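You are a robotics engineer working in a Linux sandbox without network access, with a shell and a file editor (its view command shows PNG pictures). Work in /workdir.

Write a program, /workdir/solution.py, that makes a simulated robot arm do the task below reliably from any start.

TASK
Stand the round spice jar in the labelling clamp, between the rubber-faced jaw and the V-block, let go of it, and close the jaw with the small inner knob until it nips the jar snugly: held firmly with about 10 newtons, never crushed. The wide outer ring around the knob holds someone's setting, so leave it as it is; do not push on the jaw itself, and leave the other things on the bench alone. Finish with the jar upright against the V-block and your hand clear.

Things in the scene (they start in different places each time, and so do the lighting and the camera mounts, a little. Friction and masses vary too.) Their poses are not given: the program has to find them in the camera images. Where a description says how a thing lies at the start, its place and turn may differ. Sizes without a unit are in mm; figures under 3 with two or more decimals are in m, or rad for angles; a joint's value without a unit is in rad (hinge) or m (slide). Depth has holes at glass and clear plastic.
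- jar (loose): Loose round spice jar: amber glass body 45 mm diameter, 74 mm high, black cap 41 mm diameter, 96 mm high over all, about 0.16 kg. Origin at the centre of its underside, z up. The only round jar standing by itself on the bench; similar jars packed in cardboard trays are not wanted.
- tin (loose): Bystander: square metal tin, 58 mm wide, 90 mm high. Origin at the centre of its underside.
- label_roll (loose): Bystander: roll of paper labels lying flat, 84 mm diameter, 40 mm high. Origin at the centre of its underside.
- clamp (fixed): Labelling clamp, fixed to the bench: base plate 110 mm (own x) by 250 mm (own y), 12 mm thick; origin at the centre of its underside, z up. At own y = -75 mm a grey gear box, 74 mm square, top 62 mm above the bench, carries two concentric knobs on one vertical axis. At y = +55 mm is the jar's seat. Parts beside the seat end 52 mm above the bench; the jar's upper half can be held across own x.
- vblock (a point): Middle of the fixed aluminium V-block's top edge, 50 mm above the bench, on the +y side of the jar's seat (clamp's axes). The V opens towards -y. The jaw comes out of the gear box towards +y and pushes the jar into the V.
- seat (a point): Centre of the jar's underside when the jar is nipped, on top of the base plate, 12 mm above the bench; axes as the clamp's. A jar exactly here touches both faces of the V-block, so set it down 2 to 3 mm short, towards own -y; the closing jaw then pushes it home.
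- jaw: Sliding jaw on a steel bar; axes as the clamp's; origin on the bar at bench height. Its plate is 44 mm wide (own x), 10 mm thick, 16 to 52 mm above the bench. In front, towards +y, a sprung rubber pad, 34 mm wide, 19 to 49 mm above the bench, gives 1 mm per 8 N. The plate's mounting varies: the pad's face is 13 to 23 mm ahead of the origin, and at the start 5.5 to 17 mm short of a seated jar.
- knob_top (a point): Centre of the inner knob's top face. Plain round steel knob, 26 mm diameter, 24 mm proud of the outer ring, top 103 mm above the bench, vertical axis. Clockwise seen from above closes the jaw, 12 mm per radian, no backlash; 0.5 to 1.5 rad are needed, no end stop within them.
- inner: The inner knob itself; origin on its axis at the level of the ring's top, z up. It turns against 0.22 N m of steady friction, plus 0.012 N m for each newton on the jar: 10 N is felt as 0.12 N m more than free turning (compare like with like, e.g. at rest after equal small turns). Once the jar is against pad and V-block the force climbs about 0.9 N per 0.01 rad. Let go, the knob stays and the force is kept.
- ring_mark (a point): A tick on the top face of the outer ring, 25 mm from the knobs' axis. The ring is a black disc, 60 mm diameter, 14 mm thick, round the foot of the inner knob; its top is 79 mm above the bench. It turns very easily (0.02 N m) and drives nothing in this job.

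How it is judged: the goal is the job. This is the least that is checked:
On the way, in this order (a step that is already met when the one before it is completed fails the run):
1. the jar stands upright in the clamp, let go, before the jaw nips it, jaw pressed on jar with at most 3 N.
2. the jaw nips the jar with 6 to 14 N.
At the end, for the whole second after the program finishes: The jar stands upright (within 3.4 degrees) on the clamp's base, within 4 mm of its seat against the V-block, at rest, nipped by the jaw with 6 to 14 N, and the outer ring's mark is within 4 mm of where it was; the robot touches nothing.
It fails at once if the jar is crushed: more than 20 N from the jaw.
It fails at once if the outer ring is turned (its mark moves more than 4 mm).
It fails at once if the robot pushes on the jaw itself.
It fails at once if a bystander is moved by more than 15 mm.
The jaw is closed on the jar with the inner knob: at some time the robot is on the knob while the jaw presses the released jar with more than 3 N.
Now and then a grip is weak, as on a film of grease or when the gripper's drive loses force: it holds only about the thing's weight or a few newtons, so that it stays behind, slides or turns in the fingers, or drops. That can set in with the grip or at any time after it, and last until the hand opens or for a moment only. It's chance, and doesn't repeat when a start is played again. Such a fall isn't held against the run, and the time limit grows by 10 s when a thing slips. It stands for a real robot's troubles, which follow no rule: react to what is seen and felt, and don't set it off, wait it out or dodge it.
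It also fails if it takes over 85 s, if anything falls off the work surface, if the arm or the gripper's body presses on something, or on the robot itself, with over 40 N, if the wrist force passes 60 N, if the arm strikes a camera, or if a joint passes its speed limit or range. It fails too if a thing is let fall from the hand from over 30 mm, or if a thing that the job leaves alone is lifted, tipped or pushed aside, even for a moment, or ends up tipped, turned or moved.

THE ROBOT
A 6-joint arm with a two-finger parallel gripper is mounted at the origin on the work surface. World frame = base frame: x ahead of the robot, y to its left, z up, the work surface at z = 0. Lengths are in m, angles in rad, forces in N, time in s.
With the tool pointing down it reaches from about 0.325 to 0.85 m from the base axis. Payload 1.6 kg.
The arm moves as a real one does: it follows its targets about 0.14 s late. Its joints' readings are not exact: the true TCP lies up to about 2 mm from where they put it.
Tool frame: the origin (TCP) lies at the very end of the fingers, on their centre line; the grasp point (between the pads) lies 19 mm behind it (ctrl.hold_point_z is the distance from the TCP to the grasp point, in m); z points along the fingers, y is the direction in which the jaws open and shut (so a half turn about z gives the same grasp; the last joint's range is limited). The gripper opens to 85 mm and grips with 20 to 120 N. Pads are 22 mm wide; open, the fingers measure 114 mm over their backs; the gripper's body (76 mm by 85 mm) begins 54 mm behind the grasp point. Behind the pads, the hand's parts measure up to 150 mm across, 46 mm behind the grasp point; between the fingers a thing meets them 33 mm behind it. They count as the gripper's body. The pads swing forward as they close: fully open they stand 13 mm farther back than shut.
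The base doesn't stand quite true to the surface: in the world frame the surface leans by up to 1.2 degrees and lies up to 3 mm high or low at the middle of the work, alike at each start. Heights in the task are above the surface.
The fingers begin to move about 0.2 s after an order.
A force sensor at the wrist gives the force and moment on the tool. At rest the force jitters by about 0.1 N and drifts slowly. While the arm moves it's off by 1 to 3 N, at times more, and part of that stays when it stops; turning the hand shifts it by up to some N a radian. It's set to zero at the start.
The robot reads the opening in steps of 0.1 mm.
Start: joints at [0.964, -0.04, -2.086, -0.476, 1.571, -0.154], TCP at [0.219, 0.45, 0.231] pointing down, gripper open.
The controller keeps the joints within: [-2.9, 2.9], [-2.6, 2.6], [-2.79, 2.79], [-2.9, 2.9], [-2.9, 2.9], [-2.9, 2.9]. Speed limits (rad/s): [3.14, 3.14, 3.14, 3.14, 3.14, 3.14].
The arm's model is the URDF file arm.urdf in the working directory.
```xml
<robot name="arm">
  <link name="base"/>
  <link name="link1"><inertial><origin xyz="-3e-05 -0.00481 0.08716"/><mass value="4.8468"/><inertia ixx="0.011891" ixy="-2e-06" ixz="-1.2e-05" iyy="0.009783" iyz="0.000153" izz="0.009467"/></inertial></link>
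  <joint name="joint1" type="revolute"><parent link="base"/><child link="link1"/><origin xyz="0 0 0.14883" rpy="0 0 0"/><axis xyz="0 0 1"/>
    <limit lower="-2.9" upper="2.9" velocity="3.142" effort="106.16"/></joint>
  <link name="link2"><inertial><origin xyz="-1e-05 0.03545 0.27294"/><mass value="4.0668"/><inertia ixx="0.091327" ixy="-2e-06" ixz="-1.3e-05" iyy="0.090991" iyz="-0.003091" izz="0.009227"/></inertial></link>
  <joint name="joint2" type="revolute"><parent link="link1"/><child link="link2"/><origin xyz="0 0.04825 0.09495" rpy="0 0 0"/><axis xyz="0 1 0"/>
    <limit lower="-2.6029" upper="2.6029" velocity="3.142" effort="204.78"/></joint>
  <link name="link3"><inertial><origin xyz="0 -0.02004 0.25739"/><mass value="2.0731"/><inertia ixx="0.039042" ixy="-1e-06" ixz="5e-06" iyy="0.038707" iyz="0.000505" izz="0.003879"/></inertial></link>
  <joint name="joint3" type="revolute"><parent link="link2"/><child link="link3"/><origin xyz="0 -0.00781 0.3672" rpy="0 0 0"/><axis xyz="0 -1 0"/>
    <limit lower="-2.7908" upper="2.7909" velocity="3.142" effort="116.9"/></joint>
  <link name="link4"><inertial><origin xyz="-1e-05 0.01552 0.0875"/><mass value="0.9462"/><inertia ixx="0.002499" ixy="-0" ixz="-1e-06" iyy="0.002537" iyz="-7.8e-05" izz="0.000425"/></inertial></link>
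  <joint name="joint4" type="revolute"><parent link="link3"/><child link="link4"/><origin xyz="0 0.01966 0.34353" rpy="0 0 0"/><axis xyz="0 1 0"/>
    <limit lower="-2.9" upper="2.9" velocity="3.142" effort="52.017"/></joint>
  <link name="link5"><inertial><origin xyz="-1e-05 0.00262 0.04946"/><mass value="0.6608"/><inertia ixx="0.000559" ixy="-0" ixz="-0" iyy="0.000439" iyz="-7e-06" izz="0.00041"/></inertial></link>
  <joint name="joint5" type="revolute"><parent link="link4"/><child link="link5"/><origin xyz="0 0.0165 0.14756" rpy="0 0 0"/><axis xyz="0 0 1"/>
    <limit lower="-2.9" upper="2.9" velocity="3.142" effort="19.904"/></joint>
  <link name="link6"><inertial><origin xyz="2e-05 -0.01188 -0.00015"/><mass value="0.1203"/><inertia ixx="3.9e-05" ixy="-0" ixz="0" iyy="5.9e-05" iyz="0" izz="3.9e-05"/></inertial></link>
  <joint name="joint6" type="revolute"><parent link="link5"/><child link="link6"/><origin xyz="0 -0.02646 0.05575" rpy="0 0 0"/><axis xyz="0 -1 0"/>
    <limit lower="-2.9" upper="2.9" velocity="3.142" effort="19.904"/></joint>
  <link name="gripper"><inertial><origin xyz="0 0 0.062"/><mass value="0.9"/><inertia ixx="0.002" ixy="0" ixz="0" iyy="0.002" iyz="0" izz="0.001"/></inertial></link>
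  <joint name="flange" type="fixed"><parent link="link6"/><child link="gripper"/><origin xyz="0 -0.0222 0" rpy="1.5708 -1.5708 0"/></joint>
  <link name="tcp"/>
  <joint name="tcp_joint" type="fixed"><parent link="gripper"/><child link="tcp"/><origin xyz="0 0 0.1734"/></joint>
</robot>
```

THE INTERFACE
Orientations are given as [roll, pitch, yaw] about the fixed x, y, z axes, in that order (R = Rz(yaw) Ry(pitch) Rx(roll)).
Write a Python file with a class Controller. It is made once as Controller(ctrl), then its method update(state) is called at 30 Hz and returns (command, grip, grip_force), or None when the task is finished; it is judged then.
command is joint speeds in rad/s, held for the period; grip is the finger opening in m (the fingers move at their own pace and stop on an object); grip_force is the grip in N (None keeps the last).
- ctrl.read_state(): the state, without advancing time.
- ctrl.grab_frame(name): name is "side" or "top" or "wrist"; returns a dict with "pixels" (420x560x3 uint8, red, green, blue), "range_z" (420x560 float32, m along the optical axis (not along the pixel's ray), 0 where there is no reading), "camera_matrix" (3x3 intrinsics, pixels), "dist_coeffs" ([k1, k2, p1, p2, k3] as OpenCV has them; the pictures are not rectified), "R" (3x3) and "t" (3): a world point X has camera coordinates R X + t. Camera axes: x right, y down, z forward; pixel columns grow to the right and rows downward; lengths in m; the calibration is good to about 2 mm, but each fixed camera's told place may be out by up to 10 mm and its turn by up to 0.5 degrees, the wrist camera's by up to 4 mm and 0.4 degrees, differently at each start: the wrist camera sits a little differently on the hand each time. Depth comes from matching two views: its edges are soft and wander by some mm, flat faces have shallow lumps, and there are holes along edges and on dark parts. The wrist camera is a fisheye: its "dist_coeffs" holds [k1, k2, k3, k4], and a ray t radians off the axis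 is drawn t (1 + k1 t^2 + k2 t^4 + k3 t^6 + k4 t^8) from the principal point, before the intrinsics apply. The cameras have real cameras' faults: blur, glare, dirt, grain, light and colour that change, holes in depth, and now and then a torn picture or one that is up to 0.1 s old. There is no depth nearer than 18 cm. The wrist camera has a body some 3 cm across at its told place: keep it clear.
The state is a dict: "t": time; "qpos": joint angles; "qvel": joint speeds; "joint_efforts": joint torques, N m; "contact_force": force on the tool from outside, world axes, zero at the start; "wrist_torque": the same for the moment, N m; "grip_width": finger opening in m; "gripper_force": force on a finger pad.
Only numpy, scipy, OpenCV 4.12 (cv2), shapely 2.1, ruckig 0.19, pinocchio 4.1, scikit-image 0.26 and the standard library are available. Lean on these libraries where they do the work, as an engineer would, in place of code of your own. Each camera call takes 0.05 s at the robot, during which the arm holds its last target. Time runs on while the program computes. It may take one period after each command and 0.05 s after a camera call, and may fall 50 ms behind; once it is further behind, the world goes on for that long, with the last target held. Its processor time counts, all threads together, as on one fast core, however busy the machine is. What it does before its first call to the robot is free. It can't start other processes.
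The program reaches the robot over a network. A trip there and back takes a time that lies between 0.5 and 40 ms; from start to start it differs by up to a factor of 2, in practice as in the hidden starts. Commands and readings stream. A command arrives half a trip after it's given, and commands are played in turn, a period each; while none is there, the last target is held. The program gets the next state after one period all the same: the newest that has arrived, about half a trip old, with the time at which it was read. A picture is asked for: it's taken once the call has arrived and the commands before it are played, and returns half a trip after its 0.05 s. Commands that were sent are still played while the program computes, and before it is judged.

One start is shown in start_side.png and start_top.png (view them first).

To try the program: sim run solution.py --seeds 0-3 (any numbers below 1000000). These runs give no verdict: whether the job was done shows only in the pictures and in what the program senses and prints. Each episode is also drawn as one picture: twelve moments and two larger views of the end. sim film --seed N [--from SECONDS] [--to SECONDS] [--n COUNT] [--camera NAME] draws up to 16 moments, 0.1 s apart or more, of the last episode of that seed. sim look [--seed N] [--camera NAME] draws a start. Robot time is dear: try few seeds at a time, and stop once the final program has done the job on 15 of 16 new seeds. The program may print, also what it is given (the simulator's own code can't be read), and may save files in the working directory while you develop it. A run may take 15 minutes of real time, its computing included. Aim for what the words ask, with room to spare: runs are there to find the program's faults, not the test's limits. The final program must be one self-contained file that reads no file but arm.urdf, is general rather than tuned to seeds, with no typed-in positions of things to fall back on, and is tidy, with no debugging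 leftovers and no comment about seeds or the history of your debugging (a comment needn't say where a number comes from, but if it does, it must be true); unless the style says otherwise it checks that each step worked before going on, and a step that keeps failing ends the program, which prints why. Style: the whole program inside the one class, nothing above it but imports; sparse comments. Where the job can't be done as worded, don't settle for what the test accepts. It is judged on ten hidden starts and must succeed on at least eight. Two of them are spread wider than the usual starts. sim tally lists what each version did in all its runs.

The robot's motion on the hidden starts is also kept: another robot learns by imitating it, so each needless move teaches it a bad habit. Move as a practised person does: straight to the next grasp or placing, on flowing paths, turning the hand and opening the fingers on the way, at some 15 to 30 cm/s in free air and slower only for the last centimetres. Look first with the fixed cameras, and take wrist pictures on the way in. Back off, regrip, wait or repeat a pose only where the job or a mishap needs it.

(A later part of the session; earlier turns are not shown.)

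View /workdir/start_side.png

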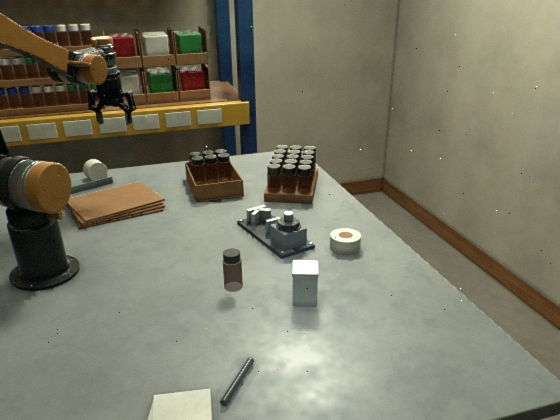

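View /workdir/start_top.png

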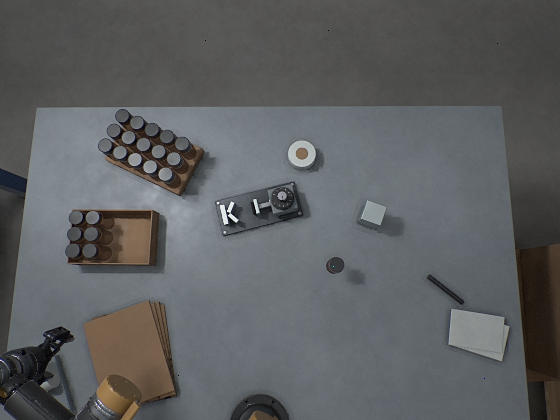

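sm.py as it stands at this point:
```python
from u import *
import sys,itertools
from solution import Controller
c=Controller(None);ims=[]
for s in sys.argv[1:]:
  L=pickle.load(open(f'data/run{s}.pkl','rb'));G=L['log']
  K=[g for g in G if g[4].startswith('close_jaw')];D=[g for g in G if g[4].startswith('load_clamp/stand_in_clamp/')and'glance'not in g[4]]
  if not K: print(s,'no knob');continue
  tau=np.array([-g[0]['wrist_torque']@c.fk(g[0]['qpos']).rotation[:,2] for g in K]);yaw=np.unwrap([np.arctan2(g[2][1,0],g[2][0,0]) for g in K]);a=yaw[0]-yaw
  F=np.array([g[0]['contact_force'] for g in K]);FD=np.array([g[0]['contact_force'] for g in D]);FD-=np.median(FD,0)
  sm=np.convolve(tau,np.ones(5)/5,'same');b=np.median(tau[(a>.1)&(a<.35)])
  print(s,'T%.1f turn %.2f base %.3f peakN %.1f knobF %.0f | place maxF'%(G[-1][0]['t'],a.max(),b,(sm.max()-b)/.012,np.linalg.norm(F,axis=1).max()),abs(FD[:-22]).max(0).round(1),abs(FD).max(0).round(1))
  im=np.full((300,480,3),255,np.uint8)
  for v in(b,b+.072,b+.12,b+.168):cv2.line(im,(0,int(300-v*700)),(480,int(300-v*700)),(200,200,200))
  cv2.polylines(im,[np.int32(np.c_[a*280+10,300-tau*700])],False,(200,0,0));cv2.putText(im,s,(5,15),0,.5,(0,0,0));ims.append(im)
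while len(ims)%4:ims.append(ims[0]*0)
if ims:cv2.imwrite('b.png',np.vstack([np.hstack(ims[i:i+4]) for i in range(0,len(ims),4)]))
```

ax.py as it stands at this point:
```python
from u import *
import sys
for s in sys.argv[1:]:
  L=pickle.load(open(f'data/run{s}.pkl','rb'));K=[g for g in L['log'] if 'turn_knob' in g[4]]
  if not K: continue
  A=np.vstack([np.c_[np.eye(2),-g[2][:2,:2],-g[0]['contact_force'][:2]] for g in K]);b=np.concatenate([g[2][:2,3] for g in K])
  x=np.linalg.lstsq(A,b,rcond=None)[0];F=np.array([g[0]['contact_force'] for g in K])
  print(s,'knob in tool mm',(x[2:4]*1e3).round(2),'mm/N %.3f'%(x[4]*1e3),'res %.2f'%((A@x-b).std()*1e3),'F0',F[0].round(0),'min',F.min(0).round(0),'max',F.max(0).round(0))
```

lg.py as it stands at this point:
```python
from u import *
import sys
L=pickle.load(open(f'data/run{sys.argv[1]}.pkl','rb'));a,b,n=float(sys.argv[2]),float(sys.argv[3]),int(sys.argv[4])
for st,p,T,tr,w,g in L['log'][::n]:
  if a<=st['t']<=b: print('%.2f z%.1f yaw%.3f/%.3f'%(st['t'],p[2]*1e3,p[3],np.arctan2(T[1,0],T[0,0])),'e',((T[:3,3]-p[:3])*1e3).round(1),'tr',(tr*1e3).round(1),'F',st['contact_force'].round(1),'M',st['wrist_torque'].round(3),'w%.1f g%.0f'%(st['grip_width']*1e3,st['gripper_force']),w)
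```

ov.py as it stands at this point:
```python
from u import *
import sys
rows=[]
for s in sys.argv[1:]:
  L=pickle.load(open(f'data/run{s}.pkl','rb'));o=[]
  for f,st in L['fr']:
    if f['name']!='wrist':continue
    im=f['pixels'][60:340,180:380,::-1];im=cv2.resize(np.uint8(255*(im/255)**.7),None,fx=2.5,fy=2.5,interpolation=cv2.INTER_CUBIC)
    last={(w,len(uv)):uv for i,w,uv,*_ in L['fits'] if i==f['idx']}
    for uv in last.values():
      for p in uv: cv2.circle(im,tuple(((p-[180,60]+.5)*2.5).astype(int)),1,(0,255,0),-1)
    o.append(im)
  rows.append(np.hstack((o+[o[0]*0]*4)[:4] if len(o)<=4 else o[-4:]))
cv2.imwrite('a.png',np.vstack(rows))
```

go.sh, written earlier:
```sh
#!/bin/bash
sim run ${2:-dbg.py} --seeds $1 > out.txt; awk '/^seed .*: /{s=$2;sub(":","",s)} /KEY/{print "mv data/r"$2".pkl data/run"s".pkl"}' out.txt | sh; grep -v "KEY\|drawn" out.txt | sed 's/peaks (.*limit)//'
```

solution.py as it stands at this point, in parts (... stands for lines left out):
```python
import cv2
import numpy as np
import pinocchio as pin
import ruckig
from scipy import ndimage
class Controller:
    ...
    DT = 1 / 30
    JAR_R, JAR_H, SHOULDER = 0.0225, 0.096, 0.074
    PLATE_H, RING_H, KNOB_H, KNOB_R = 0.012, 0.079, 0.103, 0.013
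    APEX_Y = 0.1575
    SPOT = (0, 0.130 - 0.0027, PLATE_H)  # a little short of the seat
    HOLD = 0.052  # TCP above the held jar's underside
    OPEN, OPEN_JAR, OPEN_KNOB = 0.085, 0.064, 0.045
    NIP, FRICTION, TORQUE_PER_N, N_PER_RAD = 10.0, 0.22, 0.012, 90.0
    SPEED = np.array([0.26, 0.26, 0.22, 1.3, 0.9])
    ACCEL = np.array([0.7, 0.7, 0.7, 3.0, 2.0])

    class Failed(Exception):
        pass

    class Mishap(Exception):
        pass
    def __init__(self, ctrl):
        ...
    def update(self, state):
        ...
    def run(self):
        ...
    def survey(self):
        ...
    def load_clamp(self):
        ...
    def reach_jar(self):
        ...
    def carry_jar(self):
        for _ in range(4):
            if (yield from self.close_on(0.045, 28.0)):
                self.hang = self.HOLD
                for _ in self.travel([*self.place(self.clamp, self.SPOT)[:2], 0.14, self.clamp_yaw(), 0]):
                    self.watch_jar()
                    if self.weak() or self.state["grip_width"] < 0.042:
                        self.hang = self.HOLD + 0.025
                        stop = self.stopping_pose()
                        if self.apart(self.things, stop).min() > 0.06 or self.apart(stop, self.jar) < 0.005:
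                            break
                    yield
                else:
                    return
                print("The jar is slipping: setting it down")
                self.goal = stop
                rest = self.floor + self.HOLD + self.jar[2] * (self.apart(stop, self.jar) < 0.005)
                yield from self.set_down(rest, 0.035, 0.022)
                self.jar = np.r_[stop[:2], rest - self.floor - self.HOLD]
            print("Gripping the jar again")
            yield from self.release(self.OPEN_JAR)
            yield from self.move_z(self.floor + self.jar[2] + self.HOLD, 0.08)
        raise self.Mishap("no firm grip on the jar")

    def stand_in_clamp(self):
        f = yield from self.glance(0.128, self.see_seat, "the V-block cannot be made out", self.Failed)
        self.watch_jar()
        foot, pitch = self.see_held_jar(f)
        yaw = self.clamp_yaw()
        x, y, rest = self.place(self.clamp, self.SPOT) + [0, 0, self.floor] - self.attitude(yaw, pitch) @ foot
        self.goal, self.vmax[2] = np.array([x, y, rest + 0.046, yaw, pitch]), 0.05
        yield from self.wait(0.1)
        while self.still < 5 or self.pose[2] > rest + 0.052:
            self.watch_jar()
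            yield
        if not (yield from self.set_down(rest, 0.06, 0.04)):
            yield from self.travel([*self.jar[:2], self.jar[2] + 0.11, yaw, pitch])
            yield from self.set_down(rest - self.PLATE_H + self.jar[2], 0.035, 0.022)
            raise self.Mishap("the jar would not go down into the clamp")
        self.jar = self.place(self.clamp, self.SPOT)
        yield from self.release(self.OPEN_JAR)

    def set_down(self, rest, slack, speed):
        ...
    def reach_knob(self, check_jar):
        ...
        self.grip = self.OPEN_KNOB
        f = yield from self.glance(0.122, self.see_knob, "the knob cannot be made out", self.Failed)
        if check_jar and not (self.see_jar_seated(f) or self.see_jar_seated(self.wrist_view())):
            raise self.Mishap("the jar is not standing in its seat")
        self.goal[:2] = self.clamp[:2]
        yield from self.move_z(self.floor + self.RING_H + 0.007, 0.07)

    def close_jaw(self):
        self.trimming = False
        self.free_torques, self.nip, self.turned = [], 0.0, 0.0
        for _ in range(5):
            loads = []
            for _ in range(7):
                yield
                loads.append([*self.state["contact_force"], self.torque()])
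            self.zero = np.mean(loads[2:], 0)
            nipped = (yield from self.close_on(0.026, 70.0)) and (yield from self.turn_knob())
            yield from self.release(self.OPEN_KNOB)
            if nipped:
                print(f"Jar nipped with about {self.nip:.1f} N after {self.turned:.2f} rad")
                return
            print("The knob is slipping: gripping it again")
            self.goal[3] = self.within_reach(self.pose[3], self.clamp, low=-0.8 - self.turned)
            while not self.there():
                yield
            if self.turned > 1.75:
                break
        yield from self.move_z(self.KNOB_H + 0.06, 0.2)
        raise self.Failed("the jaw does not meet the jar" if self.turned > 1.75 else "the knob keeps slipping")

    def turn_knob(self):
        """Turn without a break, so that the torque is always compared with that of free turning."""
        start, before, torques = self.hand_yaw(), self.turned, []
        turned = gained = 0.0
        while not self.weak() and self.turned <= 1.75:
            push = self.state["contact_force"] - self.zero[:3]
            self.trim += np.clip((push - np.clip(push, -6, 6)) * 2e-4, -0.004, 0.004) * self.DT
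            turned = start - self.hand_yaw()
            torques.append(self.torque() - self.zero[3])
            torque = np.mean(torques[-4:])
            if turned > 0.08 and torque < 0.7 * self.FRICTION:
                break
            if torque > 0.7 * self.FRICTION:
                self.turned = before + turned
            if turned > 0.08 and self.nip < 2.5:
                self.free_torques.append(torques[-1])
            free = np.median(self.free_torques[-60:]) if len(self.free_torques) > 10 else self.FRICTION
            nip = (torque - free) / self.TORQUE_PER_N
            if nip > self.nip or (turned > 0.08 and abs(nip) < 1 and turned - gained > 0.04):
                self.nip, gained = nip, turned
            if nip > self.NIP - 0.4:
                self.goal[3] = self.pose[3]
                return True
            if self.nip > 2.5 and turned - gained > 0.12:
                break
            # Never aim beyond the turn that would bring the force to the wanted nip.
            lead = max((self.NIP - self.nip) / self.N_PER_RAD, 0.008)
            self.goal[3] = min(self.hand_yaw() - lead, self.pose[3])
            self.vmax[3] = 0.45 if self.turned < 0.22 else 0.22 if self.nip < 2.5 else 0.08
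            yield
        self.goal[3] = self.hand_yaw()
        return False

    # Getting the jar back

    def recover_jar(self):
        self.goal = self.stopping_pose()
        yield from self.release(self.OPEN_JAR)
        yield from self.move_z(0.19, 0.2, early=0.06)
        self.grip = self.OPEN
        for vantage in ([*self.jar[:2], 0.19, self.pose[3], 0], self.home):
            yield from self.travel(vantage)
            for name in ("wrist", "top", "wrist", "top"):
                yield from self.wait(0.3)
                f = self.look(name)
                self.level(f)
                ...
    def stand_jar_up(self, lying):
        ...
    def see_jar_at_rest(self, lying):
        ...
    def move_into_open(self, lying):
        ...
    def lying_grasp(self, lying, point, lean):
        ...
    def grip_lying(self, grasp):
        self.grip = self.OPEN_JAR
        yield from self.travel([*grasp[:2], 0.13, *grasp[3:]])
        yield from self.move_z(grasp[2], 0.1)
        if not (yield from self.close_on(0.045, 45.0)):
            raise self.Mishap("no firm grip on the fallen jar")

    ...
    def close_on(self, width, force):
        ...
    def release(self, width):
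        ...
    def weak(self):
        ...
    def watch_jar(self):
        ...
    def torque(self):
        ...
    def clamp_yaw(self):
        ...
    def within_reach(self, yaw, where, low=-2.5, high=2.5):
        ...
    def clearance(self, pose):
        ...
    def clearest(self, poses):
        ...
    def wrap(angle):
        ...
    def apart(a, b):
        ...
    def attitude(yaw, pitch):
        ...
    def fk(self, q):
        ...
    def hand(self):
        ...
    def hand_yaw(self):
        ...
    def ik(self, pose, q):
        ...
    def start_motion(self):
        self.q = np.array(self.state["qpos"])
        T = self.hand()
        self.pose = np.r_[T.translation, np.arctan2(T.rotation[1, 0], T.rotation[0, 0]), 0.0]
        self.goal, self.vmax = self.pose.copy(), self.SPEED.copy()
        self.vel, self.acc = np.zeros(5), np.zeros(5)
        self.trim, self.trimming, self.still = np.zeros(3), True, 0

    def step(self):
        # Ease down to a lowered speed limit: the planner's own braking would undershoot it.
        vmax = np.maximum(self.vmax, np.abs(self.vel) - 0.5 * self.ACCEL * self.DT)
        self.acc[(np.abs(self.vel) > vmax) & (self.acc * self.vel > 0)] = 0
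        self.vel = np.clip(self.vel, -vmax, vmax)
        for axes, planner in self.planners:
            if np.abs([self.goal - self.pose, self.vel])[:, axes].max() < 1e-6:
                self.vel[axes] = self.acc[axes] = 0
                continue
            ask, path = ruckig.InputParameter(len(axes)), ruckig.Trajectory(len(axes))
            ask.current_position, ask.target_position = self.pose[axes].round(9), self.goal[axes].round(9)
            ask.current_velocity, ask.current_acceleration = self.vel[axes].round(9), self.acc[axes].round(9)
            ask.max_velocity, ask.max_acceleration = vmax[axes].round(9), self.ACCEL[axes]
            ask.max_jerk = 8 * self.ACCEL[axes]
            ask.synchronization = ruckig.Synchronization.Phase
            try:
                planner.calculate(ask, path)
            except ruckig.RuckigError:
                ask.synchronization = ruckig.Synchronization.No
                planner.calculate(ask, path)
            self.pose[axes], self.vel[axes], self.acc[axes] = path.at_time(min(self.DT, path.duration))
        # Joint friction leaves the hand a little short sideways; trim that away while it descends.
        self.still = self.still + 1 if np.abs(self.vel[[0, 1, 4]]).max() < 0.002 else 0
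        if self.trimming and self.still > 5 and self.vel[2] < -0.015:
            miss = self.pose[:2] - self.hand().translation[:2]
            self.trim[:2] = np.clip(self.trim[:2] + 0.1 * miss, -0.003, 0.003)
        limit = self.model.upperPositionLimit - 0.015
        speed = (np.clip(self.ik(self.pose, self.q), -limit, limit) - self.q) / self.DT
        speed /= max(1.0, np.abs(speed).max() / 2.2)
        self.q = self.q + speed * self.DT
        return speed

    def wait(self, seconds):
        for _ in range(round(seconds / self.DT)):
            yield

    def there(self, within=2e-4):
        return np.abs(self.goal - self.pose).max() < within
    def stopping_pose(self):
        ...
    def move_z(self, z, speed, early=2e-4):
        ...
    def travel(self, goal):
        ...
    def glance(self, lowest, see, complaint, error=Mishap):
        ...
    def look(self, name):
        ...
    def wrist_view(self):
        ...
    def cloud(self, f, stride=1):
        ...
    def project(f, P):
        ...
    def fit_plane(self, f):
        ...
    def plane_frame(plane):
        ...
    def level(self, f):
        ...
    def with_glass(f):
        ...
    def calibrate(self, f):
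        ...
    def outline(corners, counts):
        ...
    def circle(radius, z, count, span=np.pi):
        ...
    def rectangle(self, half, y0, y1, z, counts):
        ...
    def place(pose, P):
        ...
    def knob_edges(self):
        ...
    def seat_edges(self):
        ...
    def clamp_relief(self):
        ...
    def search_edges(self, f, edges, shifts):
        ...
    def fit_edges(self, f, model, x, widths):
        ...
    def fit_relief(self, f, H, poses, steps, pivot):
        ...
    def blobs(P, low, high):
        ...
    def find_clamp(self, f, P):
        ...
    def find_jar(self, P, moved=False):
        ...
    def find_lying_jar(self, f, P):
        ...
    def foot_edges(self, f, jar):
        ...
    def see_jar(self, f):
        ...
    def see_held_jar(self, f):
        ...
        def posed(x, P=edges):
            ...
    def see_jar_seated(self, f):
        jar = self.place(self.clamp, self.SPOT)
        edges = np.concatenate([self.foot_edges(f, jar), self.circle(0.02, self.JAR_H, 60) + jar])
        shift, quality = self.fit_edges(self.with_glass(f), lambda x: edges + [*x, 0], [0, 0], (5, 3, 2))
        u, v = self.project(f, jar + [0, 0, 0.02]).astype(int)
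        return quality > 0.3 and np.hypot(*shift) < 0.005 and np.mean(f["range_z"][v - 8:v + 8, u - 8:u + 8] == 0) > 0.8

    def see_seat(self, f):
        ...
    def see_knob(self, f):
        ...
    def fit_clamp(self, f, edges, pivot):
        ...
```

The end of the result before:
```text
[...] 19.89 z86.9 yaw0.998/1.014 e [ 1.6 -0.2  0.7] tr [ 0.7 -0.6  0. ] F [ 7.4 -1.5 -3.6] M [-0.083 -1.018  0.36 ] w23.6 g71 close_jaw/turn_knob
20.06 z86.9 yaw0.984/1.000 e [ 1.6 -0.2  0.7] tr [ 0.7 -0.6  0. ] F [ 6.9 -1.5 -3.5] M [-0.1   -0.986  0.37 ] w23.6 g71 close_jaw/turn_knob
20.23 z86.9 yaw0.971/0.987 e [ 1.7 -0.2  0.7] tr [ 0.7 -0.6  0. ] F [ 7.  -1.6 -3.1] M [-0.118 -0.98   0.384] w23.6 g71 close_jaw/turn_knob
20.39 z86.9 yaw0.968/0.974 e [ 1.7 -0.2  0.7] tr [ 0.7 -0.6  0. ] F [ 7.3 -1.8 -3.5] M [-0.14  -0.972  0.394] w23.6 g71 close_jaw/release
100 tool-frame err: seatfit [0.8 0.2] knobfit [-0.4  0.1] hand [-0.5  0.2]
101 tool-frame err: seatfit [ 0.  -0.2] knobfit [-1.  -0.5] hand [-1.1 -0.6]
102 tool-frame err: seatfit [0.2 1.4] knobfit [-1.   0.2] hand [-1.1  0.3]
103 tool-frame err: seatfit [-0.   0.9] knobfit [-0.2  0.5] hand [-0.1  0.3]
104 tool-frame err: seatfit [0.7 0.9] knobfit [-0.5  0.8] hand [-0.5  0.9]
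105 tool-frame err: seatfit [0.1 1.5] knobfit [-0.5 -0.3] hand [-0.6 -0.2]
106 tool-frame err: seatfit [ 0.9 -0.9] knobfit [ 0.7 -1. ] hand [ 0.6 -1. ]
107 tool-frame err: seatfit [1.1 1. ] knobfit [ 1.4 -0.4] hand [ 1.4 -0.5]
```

```bash
cd /workdir; cat > edit.py <<'E'
s=open('solution.py').read()
def between(a,b,new):
    global s
    i=s.index(a);j=s.index(b,i) if b else len(s);s=s[:i]+new+s[j:]
def rep(a,b):
    global s
    assert s.count(a)==1,(a,s.count(a));s=s.replace(a,b)
between("    def close_jaw","    # Getting the jar back",'''    def close_jaw(self):
        self.free_torques, self.nip, self.turned = [], 0.0, 0.0
        for _ in range(5):
            nipped = (yield from self.grip_knob()) and (yield from self.turn_knob())
            yield from self.release(self.OPEN_KNOB)
            self.zero = None
            if nipped:
                print(f"Jar nipped with about {self.nip:.1f} N after {self.turned:.2f} rad")
                return
            if self.turned > self.MAX_TURN:
                break
            print("The knob is slipping: gripping it again")
            self.goal[3] = self.within_reach(self.pose[3], self.clamp, low=-0.8 - self.turned)
            while not self.there():
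                yield
        yield from self.move_z(self.KNOB_H + 0.06, 0.2)
        raise self.Failed("the jaw does not meet the jar" if self.turned > self.MAX_TURN else "the knob keeps slipping")

    def grip_knob(self):
        """Close lightly, let the stiff arm centre itself on the knob, and only then squeeze."""
        loads = []
        for _ in range(6):
            yield
            loads.append([*self.state["contact_force"], self.torque()])
        self.zero = np.mean(loads, 0)
        if not (yield from self.close_on(2 * self.KNOB_R, 20.0)):
            return False
        for _ in range(30):
            if np.linalg.norm(self.state["contact_force"] - self.zero[:3]) < 12:
                break
            yield
        return (yield from self.close_on(2 * self.KNOB_R, 70.0))

    def turn_knob(self):
        """Turn without a break, so that the torque is always compared with that of free turning."""
        start, before, torques, gained = self.hand_yaw(), self.turned, [], 0.0
        while not self.weak() and self.turned <= self.MAX_TURN:
            turned = start - self.hand_yaw()
            torques.append(self.torque() - self.zero[3])
            torque = np.mean(torques[-4:])
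            if torque > 0.7 * self.FRICTION:
                self.turned = before + turned
            elif turned > 0.08:
                break
            if turned > 0.06 and (self.nip < 2.5 or self.turned < 0.3):
                self.free_torques.append(torques[-1])
            if len(self.free_torques) > 4:
                nip = (torque - np.median(self.free_torques[-60:])) / self.TORQUE_PER_N
                if nip > self.nip or (abs(nip) < 1.5 and turned - gained > 0.06):
                    self.nip, gained = nip, turned
                if nip > self.NIP - 0.3:
                    self.goal[3] = self.pose[3]
                    return True
                if self.nip > 4 and turned - gained > 0.12:
                    break
            # Never aim beyond the turn that would bring the force to the wanted nip.
            lead = max((self.NIP - self.nip) / self.N_PER_RAD, 0.008)
            self.goal[3] = min(self.hand_yaw() - lead, self.pose[3])
            self.vmax[3] = 0.35 if self.turned < 0.25 else 0.22 if self.nip < 2.5 else 0.08
            yield
        self.goal[3] = self.hand_yaw()
        return False

''')
rep("0.012, 90.0\n","0.012, 90.0\n    MAX_TURN = 1.75\n")
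rep("self.trim, self.trimming, self.still = np.zeros(3), True, 0","self.trim, self.zero, self.still = np.zeros(3), None, 0")
between("        # Joint friction leaves","        limit = ","        self.adjust_trim()\n")
rep('''    def wait(self''','''    def adjust_trim(self):
        """On the knob, give way to side loads; in a descent, take out the sideways miss left by joint friction."""
        self.still = self.still + 1 if np.abs(self.vel[[0, 1, 4]]).max() < 0.002 else 0
        if self.zero is not None:
            push = self.state["contact_force"] - self.zero[:3]
            self.trim += np.clip((push - np.clip(push, -4, 4)) * 2e-4, -0.004, 0.004) * self.DT
        elif self.still > 5 and self.vel[2] < -0.015:
            miss = self.pose[:2] - self.hand().translation[:2]
            self.trim[:2] = np.clip(self.trim[:2] + 0.1 * miss, -0.003, 0.003)

    def wait(self''')
rep('''        jar = self.place(self.clamp, self.SPOT)
        edges = np.concatenate([self.foot_edges(f, jar), self.circle(0.02, self.JAR_H, 60) + jar])''','''        edges = np.concatenate([self.foot_edges(f, self.jar), self.circle(0.02, self.JAR_H, 60) + self.jar])''')
rep("self.project(f, jar + [0, 0, 0.02])","self.project(f, self.jar + [0, 0, 0.02])")
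s=s.replace("close_on(0.045,","close_on(2 * self.JAR_R,")
open('solution.py','w').write(s)
E
python3 edit.py; cat >> inj.py <<'E'
    def see_knob(s,f):
        r=D.see_knob(s,f)
        if MODES.get(s.key)=='off': s.clamp=s.clamp+[.002,0,0]
        return r
E
echo "{225408:'off'}" > modes.txt; ./go.sh 2,104,107 inj.py | grep -v calibrate;  S="2 104 107"; python3 sm.py $S; python3 ax.py $S; python3 lg.py 2 13.9 15.9 2 | cut -c1-160
```

```text
seed 2: ran (23.47 s, 0.06 s of it while the program computed)
  : {'wrist_N': 41.01, 'joint_speed': 0.21}
  printed:
    4.0 see_jar [-0.001  -0.0019] q 1.00
    8.3 fit_clamp [ 0.493   0.0157 -0.3626] q 0.93
    8.3 see_held_jar [-0.0003] q 0.86
    12.8 fit_clamp [ 0.4927  0.0155 -0.3602] q 0.73
    12.8 see_jar_seated [0.0003 0.0009] q 0.76
    Jar nipped with about 9.7 N after 1.31 rad
seed 104: ran (24.24 s, 0.06 s of it while the program computed)
  : {'wrist_N': 34.51, 'joint_speed': 0.3}
  printed:
    3.4 see_jar [ 0.0005 -0.0022] q 1.00
    The jar is slipping: setting it down
    Gripping the jar again
    10.6 fit_clamp [ 0.5346  0.0015 -0.3336] q 0.96
    10.6 see_held_jar [0.0003] q 0.36
    10.6 see_held_jar [-0.0003 -0.0041 -0.0017] q 0.95
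    10.6 see_held_jar [-0.0002 -0.0042 -0.0019] q 0.95
    10.6 see_held_jar [ 0.0032 -0.0075 -0.0492] q 0.79
    10.6 see_held_jar [0.0003 0.0004 0.1151] q 0.68
    10.6 see_held_jar [ 0.0091 -0.0067 -0.1541] q 0.68
    14.7 fit_clamp [ 0.5346  0.0005 -0.3271] q 0.61
    14.7 see_jar_seated [-0.0004 -0.0003] q 0.81
    Jar nipped with about 9.8 N after 0.99 rad
seed 107: ran (20.97 s, 0.08 s of it while the program computed)
  : {'wrist_N': 10.96, 'joint_speed': 0.26}
  printed:
    4.0 see_jar [ 0.0001 -0.0016] q 1.00
    8.0 fit_clamp [ 0.495  -0.0228  0.2282] q 0.92
    8.0 see_held_jar [-0.001] q 0.91
    12.6 fit_clamp [ 0.4936 -0.0228  0.2322] q 0.64
    12.6 see_jar_seated [-0.0018 -0.001 ] q 0.75
    Jar nipped with about 9.8 N after 0.85 rad
3 run
2 T21.8 turn 1.32 base 0.243 peakN 7.9 knobF 47 | place maxF [0.6 0.6 0.7] [1.5 0.6 8.7]
104 T22.6 turn 0.99 base 0.227 peakN 10.5 knobF 39 | place maxF [0.9 0.7 0.8] [1.5 0.7 9.6]
107 T19.3 turn 0.85 base 0.280 peakN 9.1 knobF 11 | place maxF [0.6 0.6 0.8] [2.  0.6 9.9]
2 knob in tool mm [-1.07  0.01] mm/N 0.014 res 0.01 F0 [-6. -0.  6.] min [ -6.  -1. -12.] max [14.  3.  6.]
104 knob in tool mm [0.22 0.04] mm/N 0.014 res 0.01 F0 [-6.  0.  8.] min [-7. -2. -6.] max [7. 1. 8.]
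107 knob in tool mm [-1.77  0.07] mm/N 0.015 res 0.00 F0 [1. 1. 6.] min [ 1. -2. -3.] max [11.  1.  6.]
13.90 z86.2 yaw1.208/1.209 e [ 0.1 -0.1  0.7] tr [-0.5 -0.6  0. ] F [ 0.5 -0.  -0.2] M [0.005 0.013 0.002] w45.0 g0 close_jaw/grip_knob/close_on
13.97 z86.2 yaw1.208/1.209 e [ 0.1 -0.1  0.7] tr [-0.5 -0.6  0. ] F [ 0.3 -0.1  0.1] M [ 0.004  0.008 -0.002] w45.0 g0 close_jaw/grip_knob/close_on
14.03 z86.2 yaw1.208/1.209 e [ 0.1 -0.1  0.6] tr [-0.5 -0.6  0. ] F [ 0.4 -0.3 -0.6] M [ 0.003  0.007 -0.003] w41.5 g0 close_jaw/grip_knob/close_on
14.10 z86.2 yaw1.208/1.209 e [ 0.1 -0.1  0.6] tr [-0.5 -0.6  0. ] F [ 0.5 -0.2 -0.1] M [ 0.001  0.003 -0.   ] w31.7 g0 close_jaw/grip_knob/close_on
14.17 z86.2 yaw1.208/1.213 e [-1.1  0.9  0.1] tr [-0.8 -0.6  0.3] F [-31.3  -1.4  35.5] M [-0.873  6.066  0.022] w25.3 g21 close_jaw/grip_knob/close_on
14.23 z86.2 yaw1.208/1.212 e [-1.1  0.9  0.2] tr [-1.  -0.6  0.5] F [-28.   -2.1  28. ] M [-0.388  5.586  0.037] w25.3 g20 close_jaw/grip_knob
14.30 z86.2 yaw1.208/1.212 e [-1.1  0.8  0.2] tr [-1.3 -0.6  0.8] F [-23.   -1.1  22.7] M [-0.201  4.658  0.052] w25.3 g20 close_jaw/grip_knob
14.37 z86.2 yaw1.208/1.212 e [-1.2  0.8  0.3] tr [-1.5 -0.6  1. ] F [-17.7  -0.5  16.4] M [-0.069  3.581  0.073] w25.3 g19 close_jaw/grip_knob
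14.43 z86.2 yaw1.208/1.212 e [-1.3  0.8  0.4] tr [-1.6 -0.6  1.1] F [-12.3  -0.6  10.7] M [-0.051  2.52   0.097] w25.3 g19 close_jaw/grip_knob
14.50 z86.2 yaw1.208/1.212 e [-1.4  0.8  0.4] tr [-1.7 -0.6  1.2] F [-8.3 -0.4  7. ] M [0.035 1.724 0.122] w25.3 g19 close_jaw/grip_knob/close_on
14.57 z86.2 yaw1.208/1.212 e [-1.4  0.8  0.7] tr [-1.8 -0.6  1.2] F [-8.8  0.3  8.5] M [0.137 1.894 0.172] w23.6 g74 close_jaw/grip_knob/close_on
14.63 z86.2 yaw1.208/1.212 e [-1.4  0.8  0.7] tr [-1.8 -0.6  1.3] F [-6.3 -0.3  6.1] M [0.04  1.367 0.176] w23.6 g73 close_jaw/turn_knob
14.70 z86.2 yaw1.204/1.212 e [-1.5  0.8  0.7] tr [-1.8 -0.6  1.3] F [-4.5 -0.1  4.4] M [0.032 1.031 0.183] w23.6 g73 close_jaw/turn_knob
14.77 z86.2 yaw1.190/1.212 e [-1.5  0.8  0.8] tr [-1.8 -0.6  1.3] F [-3.  -0.2  3. ] M [0.04  0.74  0.201] w23.6 g73 close_jaw/turn_knob
14.83 z86.2 yaw1.169/1.207 e [-1.5  0.8  0.8] tr [-1.8 -0.6  1.3] F [-0.3 -0.1 -0.2] M [0.034 0.14  0.219] w23.6 g73 close_jaw/turn_knob
14.90 z86.2 yaw1.145/1.195 e [-1.5  0.8  0.8] tr [-1.8 -0.6  1.3] F [ 1.9 -0.3 -2.6] M [-0.02  -0.271  0.231] w23.6 g72 close_jaw/turn_knob
14.97 z86.2 yaw1.122/1.177 e [-1.5  0.8  0.9] tr [-1.8 -0.6  1.3] F [ 2.9  0.3 -4.7] M [ 0.137 -0.597  0.24 ] w23.6 g72 close_jaw/turn_knob
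15.03 z86.2 yaw1.099/1.156 e [-1.5  0.8  0.9] tr [-1.8 -0.6  1.3] F [ 5.2  0.1 -6.9] M [ 0.154 -0.99   0.237] w23.6 g72 close_jaw/turn_knob
15.10 z86.2 yaw1.075/1.134 e [-1.5  0.8  0.9] tr [-1.8 -0.6  1.2] F [ 5.3  0.9 -7.5] M [ 0.068 -1.162  0.248] w23.6 g72 close_jaw/turn_knob
15.17 z86.2 yaw1.052/1.111 e [-1.5  0.8  0.9] tr [-1.8 -0.6  1.2] F [ 6.6  0.5 -8.4] M [ 0.064 -1.32   0.242] w23.6 g72 close_jaw/turn_knob
15.23 z86.2 yaw1.029/1.088 e [-1.5  0.8  0.9] tr [-1.7 -0.6  1.1] F [ 7.7  0.1 -8.6] M [ 0.055 -1.485  0.249] w23.6 g72 close_jaw/turn_knob
15.30 z86.2 yaw1.005/1.065 e [-1.5  0.8  0.9] tr [-1.7 -0.6  1. ] F [ 8.5  0.3 -9.1] M [ 0.046 -1.639  0.252] w23.6 g72 close_jaw/turn_knob
15.37 z86.2 yaw0.982/1.042 e [-1.5  0.7  0.9] tr [-1.6 -0.6  1. ] F [ 9.3  0.6 -9.4] M [ 0.057 -1.782  0.254] w23.6 g72 close_jaw/turn_knob
15.43 z86.2 yaw0.959/1.018 e [-1.5  0.7  0.9] tr [-1.6 -0.6  0.9] F [10.2  0.1 -9.9] M [ 0.056 -1.941  0.256] w23.6 g72 close_jaw/turn_knob
15.50 z86.2 yaw0.935/0.995 e [-1.5  0.7  0.9] tr [-1.5 -0.6  0.8] F [ 10.6   0.6 -10.4] M [ 0.054 -2.095  0.265] w23.6 g71 close_jaw/turn_knob
15.57 z86.2 yaw0.912/0.972 e [-1.5  0.7  0.9] tr [-1.4 -0.6  0.7] F [ 11.5   0.7 -10.8] M [ 0.053 -2.243  0.261] w23.6 g71 close_jaw/turn_knob
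15.63 z86.2 yaw0.894/0.948 e [-1.5  0.7  0.9] tr [-1.3 -0.6  0.6] F [ 12.2   0.4 -11.6] M [ 0.056 -2.38   0.259] w23.6 g71 close_jaw/turn_knob
15.70 z86.2 yaw0.879/0.926 e [-1.4  0.7  0.9] tr [-1.2 -0.6  0.5] F [ 13.3   0.3 -11.8] M [ 0.057 -2.516  0.254] w23.6 g71 close_jaw/turn_knob
15.77 z86.2 yaw0.864/0.906 e [-1.4  0.7  0.9] tr [-1.  -0.6  0.4] F [ 12.5   0.8 -11.2] M [ 0.065 -2.386  0.257] w23.6 g71 close_jaw/turn_knob
15.83 z86.2 yaw0.850/0.889 e [-1.4  0.6  0.9] tr [-1.  -0.6  0.4] F [ 9.7  0.5 -8.6] M [ 0.076 -1.864  0.243] w23.6 g72 close_jaw/turn_knob
15.90 z86.2 yaw0.835/0.874 e [-1.3  0.6  0.9] tr [-0.9 -0.6  0.3] F [ 7.7  0.8 -6.3] M [ 0.071 -1.398  0.246] w23.6 g72 close_jaw/turn_knob
```

```bash
cd /workdir; python3 lg.py 104 4.9 9.4 3 | cut -c1-170; python3 ov.py 104 107
```

View /workdir/a.png

```text
4.97 z51.7 yaw1.244/1.245 e [0.  0.3 0.9] tr [-1.3  0.2  0. ] F [-0.6  0.7  5.4] M [ 0.167  0.231 -0.006] w43.9 g30 load_clamp/carry_jar
5.07 z55.7 yaw1.244/1.245 e [-0.   0.3 -3.1] tr [-1.3  0.2  0. ] F [ 0.3 -0.2  2.2] M [-0.005 -0.028  0.003] w43.9 g30 load_clamp/carry_jar
5.17 z65.7 yaw1.244/1.245 e [ -1.1   1.  -12.7] tr [-1.3  0.2  0. ] F [-0.1 -0.  -2. ] M [-0.01  -0.039  0.003] w44.5 g13 load_clamp/carry_jar/set_down
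5.27 z72.0 yaw1.244/1.245 e [ -2.    1.7 -13.2] tr [-1.3  0.2  0. ] F [-0.8  0.3 -1.9] M [ 0.013 -0.006  0.001] w44.5 g10 load_clamp/carry_jar/set_down
5.37 z71.6 yaw1.244/1.245 e [-1.7  1.4 -5. ] tr [-1.1  0.1  0. ] F [-0.4 -0.5 -0.5] M [0.021 0.019 0.   ] w44.4 g6 load_clamp/carry_jar/set_down
5.47 z69.4 yaw1.244/1.245 e [-1.3  0.9  0.7] tr [-0.7 -0.3  0. ] F [-0.1  0.3 -0.5] M [0.015 0.014 0.001] w43.5 g12 load_clamp/carry_jar/set_down
5.57 z67.2 yaw1.244/1.245 e [-0.8  0.6  3.2] tr [-0.4 -0.5  0. ] F [-0.4  0.2  1.2] M [0.06  0.084 0.005] w43.4 g13 load_clamp/carry_jar/set_down
5.67 z65.0 yaw1.244/1.245 e [-0.  -0.   4.4] tr [-0.3 -0.5  0. ] F [-0.3  0.1  1.7] M [0.044 0.08  0.   ] w43.4 g16 load_clamp/carry_jar/set_down
5.77 z62.8 yaw1.244/1.245 e [ 0.4 -0.4  4.6] tr [-0.4 -0.4  0. ] F [-0.5  0.3  1.5] M [0.042 0.072 0.004] w43.7 g15 load_clamp/carry_jar/set_down
5.87 z60.6 yaw1.244/1.245 e [ 0.7 -0.7  4.7] tr [-0.6 -0.3  0. ] F [-0.6  0.5  1.5] M [ 0.041  0.077 -0.   ] w44.0 g13 load_clamp/carry_jar/set_down
5.97 z58.4 yaw1.244/1.245 e [ 1.  -0.9  4.9] tr [-0.9  0.   0. ] F [0.2 0.5 0.7] M [-0.031 -0.074  0.005] w44.2 g12 load_clamp/carry_jar/set_down
6.07 z56.6 yaw1.244/1.245 e [ 0.8 -0.3  4.3] tr [-1.1  0.2  0. ] F [0.8 0.3 1.3] M [-0.013 -0.101  0.01 ] w44.3 g12 load_clamp/carry_jar/set_down
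6.17 z55.8 yaw1.244/1.245 e [0.2 0.1 2.8] tr [-1.1  0.2  0. ] F [0.  0.  1.1] M [-0.022 -0.081  0.004] w44.4 g12 load_clamp/carry_jar/set_down
6.27 z55.0 yaw1.244/1.245 e [-0.1  0.2  2.2] tr [-1.1  0.2  0. ] F [0.5 0.4 1. ] M [-0.016 -0.081  0.008] w44.4 g12 load_clamp/carry_jar/set_down
6.37 z54.2 yaw1.244/1.245 e [-0.2  0.3  2. ] tr [-1.1  0.2  0. ] F [0.3 0.1 1.4] M [-0.02  -0.087  0.001] w44.4 g12 load_clamp/carry_jar/set_down
6.47 z53.4 yaw1.244/1.245 e [-0.3  0.3  1.9] tr [-1.1  0.2  0. ] F [0.2 0.  1.7] M [-0.026 -0.088  0.005] w44.4 g12 load_clamp/carry_jar/set_down
6.57 z52.6 yaw1.244/1.245 e [-0.3  0.3  1.9] tr [-1.1  0.2  0. ] F [ 0.5 -0.   1.4] M [-0.033 -0.096  0.009] w44.5 g12 load_clamp/carry_jar/set_down
6.67 z51.8 yaw1.244/1.245 e [-0.3  0.3  1.9] tr [-1.1  0.2  0. ] F [0.3 0.  1.3] M [-0.028 -0.092  0.001] w44.5 g12 load_clamp/carry_jar/set_down
6.77 z51.0 yaw1.244/1.245 e [-0.4  0.3  1.8] tr [-1.1  0.2  0. ] F [0.4 0.6 1.4] M [-0.027 -0.1    0.006] w44.5 g12 load_clamp/carry_jar/set_down
6.87 z50.2 yaw1.244/1.245 e [-0.4  0.3  1.8] tr [-1.1  0.2  0. ] F [0.2 0.3 1.4] M [-0.024 -0.097  0.001] w44.5 g12 load_clamp/carry_jar/set_down
6.97 z49.4 yaw1.244/1.245 e [-0.4  0.3  1.8] tr [-1.1  0.2  0. ] F [0.1 0.  1.7] M [-0.027 -0.101 -0.002] w44.5 g12 load_clamp/carry_jar/set_down
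7.07 z48.6 yaw1.244/1.245 e [-0.4  0.3  1.8] tr [-1.1  0.2  0. ] F [ 0.1 -0.5  1.4] M [-0.031 -0.104 -0.007] w44.5 g12 load_clamp/carry_jar/set_down
7.17 z47.8 yaw1.244/1.245 e [-0.4  0.3  1.8] tr [-1.1  0.2  0. ] F [0.3 0.  1.2] M [-0.031 -0.106 -0.003] w44.5 g12 load_clamp/carry_jar/set_down
7.27 z47.4 yaw1.244/1.245 e [-0.4  0.3  1.4] tr [-1.1  0.2  0. ] F [ 0.3 -0.3  1.2] M [-0.034 -0.097 -0.005] w44.5 g12 load_clamp/carry_jar/release
7.37 z47.4 yaw1.244/1.245 e [-0.4  0.4  0.7] tr [-1.1  0.2  0. ] F [0.3 0.1 1. ] M [-0.028 -0.117 -0.002] w44.5 g12 load_clamp/carry_jar/release
7.47 z47.4 yaw1.244/1.245 e [-0.5  0.5  0.4] tr [-1.1  0.2  0. ] F [-0.3 -0.1  0.1] M [ 0.006 -0.003 -0.006] w48.1 g0 load_clamp/carry_jar/release
7.57 z47.7 yaw1.244/1.245 e [-0.6  0.5 -0. ] tr [-1.1  0.2  0. ] F [-0.3 -0.1 -0.1] M [ 0.009  0.003 -0.007] w62.4 g0 load_clamp/carry_jar/move_z
7.67 z50.1 yaw1.244/1.245 e [-0.6  0.5 -2.4] tr [-1.1  0.2  0. ] F [-0.3 -0.  -0.1] M [ 0.004  0.001 -0.005] w63.9 g0 load_clamp/carry_jar/move_z
7.77 z51.4 yaw1.244/1.245 e [-0.9  0.7 -3. ] tr [-1.1  0.2  0. ] F [-0.2 -0.1 -0.4] M [ 0.009 -0.001 -0.004] w63.9 g0 load_clamp/carry_jar/close_on
7.87 z51.4 yaw1.244/1.245 e [-1.1  0.8 -1.4] tr [-1.1  0.2  0. ] F [ 0.1 -0.  -0. ] M [ 0.001  0.002 -0.001] w63.9 g0 load_clamp/carry_jar/close_on
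7.97 z51.4 yaw1.244/1.245 e [-1.1  0.9 -0.6] tr [-1.1  0.2  0. ] F [-0.  0. -0.] M [0.006 0.    0.003] w63.9 g0 load_clamp/carry_jar/close_on
8.07 z51.4 yaw1.244/1.245 e [-1.   0.8 -0.2] tr [-1.1  0.2  0. ] F [0.1 0.1 0.2] M [ 0.011 -0.005 -0.003] w50.8 g0 load_clamp/carry_jar/close_on
8.17 z51.4 yaw1.244/1.245 e [-0.7  0.5  0.2] tr [-1.1  0.2  0. ] F [ 0.2 -0.2  0.2] M [-0.013 -0.006  0.001] w43.9 g30 load_clamp/carry_jar/close_on
8.27 z51.7 yaw1.244/1.245 e [-0.7  0.5 -0. ] tr [-1.1  0.2  0. ] F [ 0.1  0.  -0.3] M [-0.012 -0.016  0.007] w43.9 g30 load_clamp/carry_jar
8.37 z55.7 yaw1.244/1.245 e [-0.8  0.6 -4. ] tr [-1.1  0.2  0. ] F [ 0.1  0.1 -2. ] M [ 0.012 -0.01   0.   ] w43.9 g30 load_clamp/carry_jar
8.47 z66.5 yaw1.244/1.245 e [ -1.    0.8 -12.9] tr [-1.1  0.2  0. ] F [ 0.1 -0.3 -2.3] M [ 0.01  -0.006  0.002] w43.9 g30 load_clamp/carry_jar
8.57 z84.1 yaw1.244/1.245 e [ -1.    0.7 -23.5] tr [-1.1  0.2  0. ] F [ 0.6  0.1 -1.7] M [ 0.009 -0.006  0.001] w43.9 g30 load_clamp/carry_jar
8.67 z105.8 yaw1.244/1.245 e [ -2.4  -1.6 -32. ] tr [-1.1  0.2  0. ] F [-0.3 -0.2 -1.8] M [ 0.002  0.007 -0.003] w43.9 g30 load_clamp/carry_jar
8.77 z127.8 yaw1.244/1.245 e [ -8.9  -9.8 -35.2] tr [-1.1  0.2  0. ] F [-0.4  0.3 -1.8] M [ 0.001  0.011 -0.003] w43.9 g30 load_clamp/carry_jar
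8.87 z149.2 yaw1.244/1.244 e [-15.  -20.4 -35.6] tr [-1.1  0.2  0. ] F [-0.7 -1.2 -2.6] M [-0.059  0.038  0.   ] w43.9 g30 load_clamp/carry_jar
8.97 z166.1 yaw1.244/1.244 e [-17.4 -30.7 -30.9] tr [-1.1  0.2  0. ] F [-0.6  0.2 -1.1] M [-0.056  0.015  0.001] w43.9 g30 load_clamp/carry_jar
9.07 z176.1 yaw1.244/1.244 e [-17.8 -36.4 -21.4] tr [-1.1  0.2  0. ] F [ 0.8 -1.6 -1.9] M [-0.034  0.002  0.001] w43.9 g30 load_clamp/carry_jar
9.17 z179.4 yaw1.244/1.245 e [-18.  -38.  -10.5] tr [-1.1  0.2  0. ] F [ 0.  -1.2 -0.7] M [-0.001 -0.001 -0.004] w43.9 g30 load_clamp/carry_jar
9.27 z179.6 yaw1.244/1.245 e [-18.2 -38.3  -2.8] tr [-1.1  0.2  0. ] F [ 1.1  0.9 -0.4] M [0.009 0.047 0.002] w43.9 g30 load_clamp/carry_jar
9.37 z179.6 yaw1.244/1.245 e [-18.2 -38.3   0.7] tr [-1.1  0.2  0. ] F [-0.8  1.1 -1.4] M [ 0.012  0.002 -0.003] w43.9 g30 load_clamp/carry_jar
```

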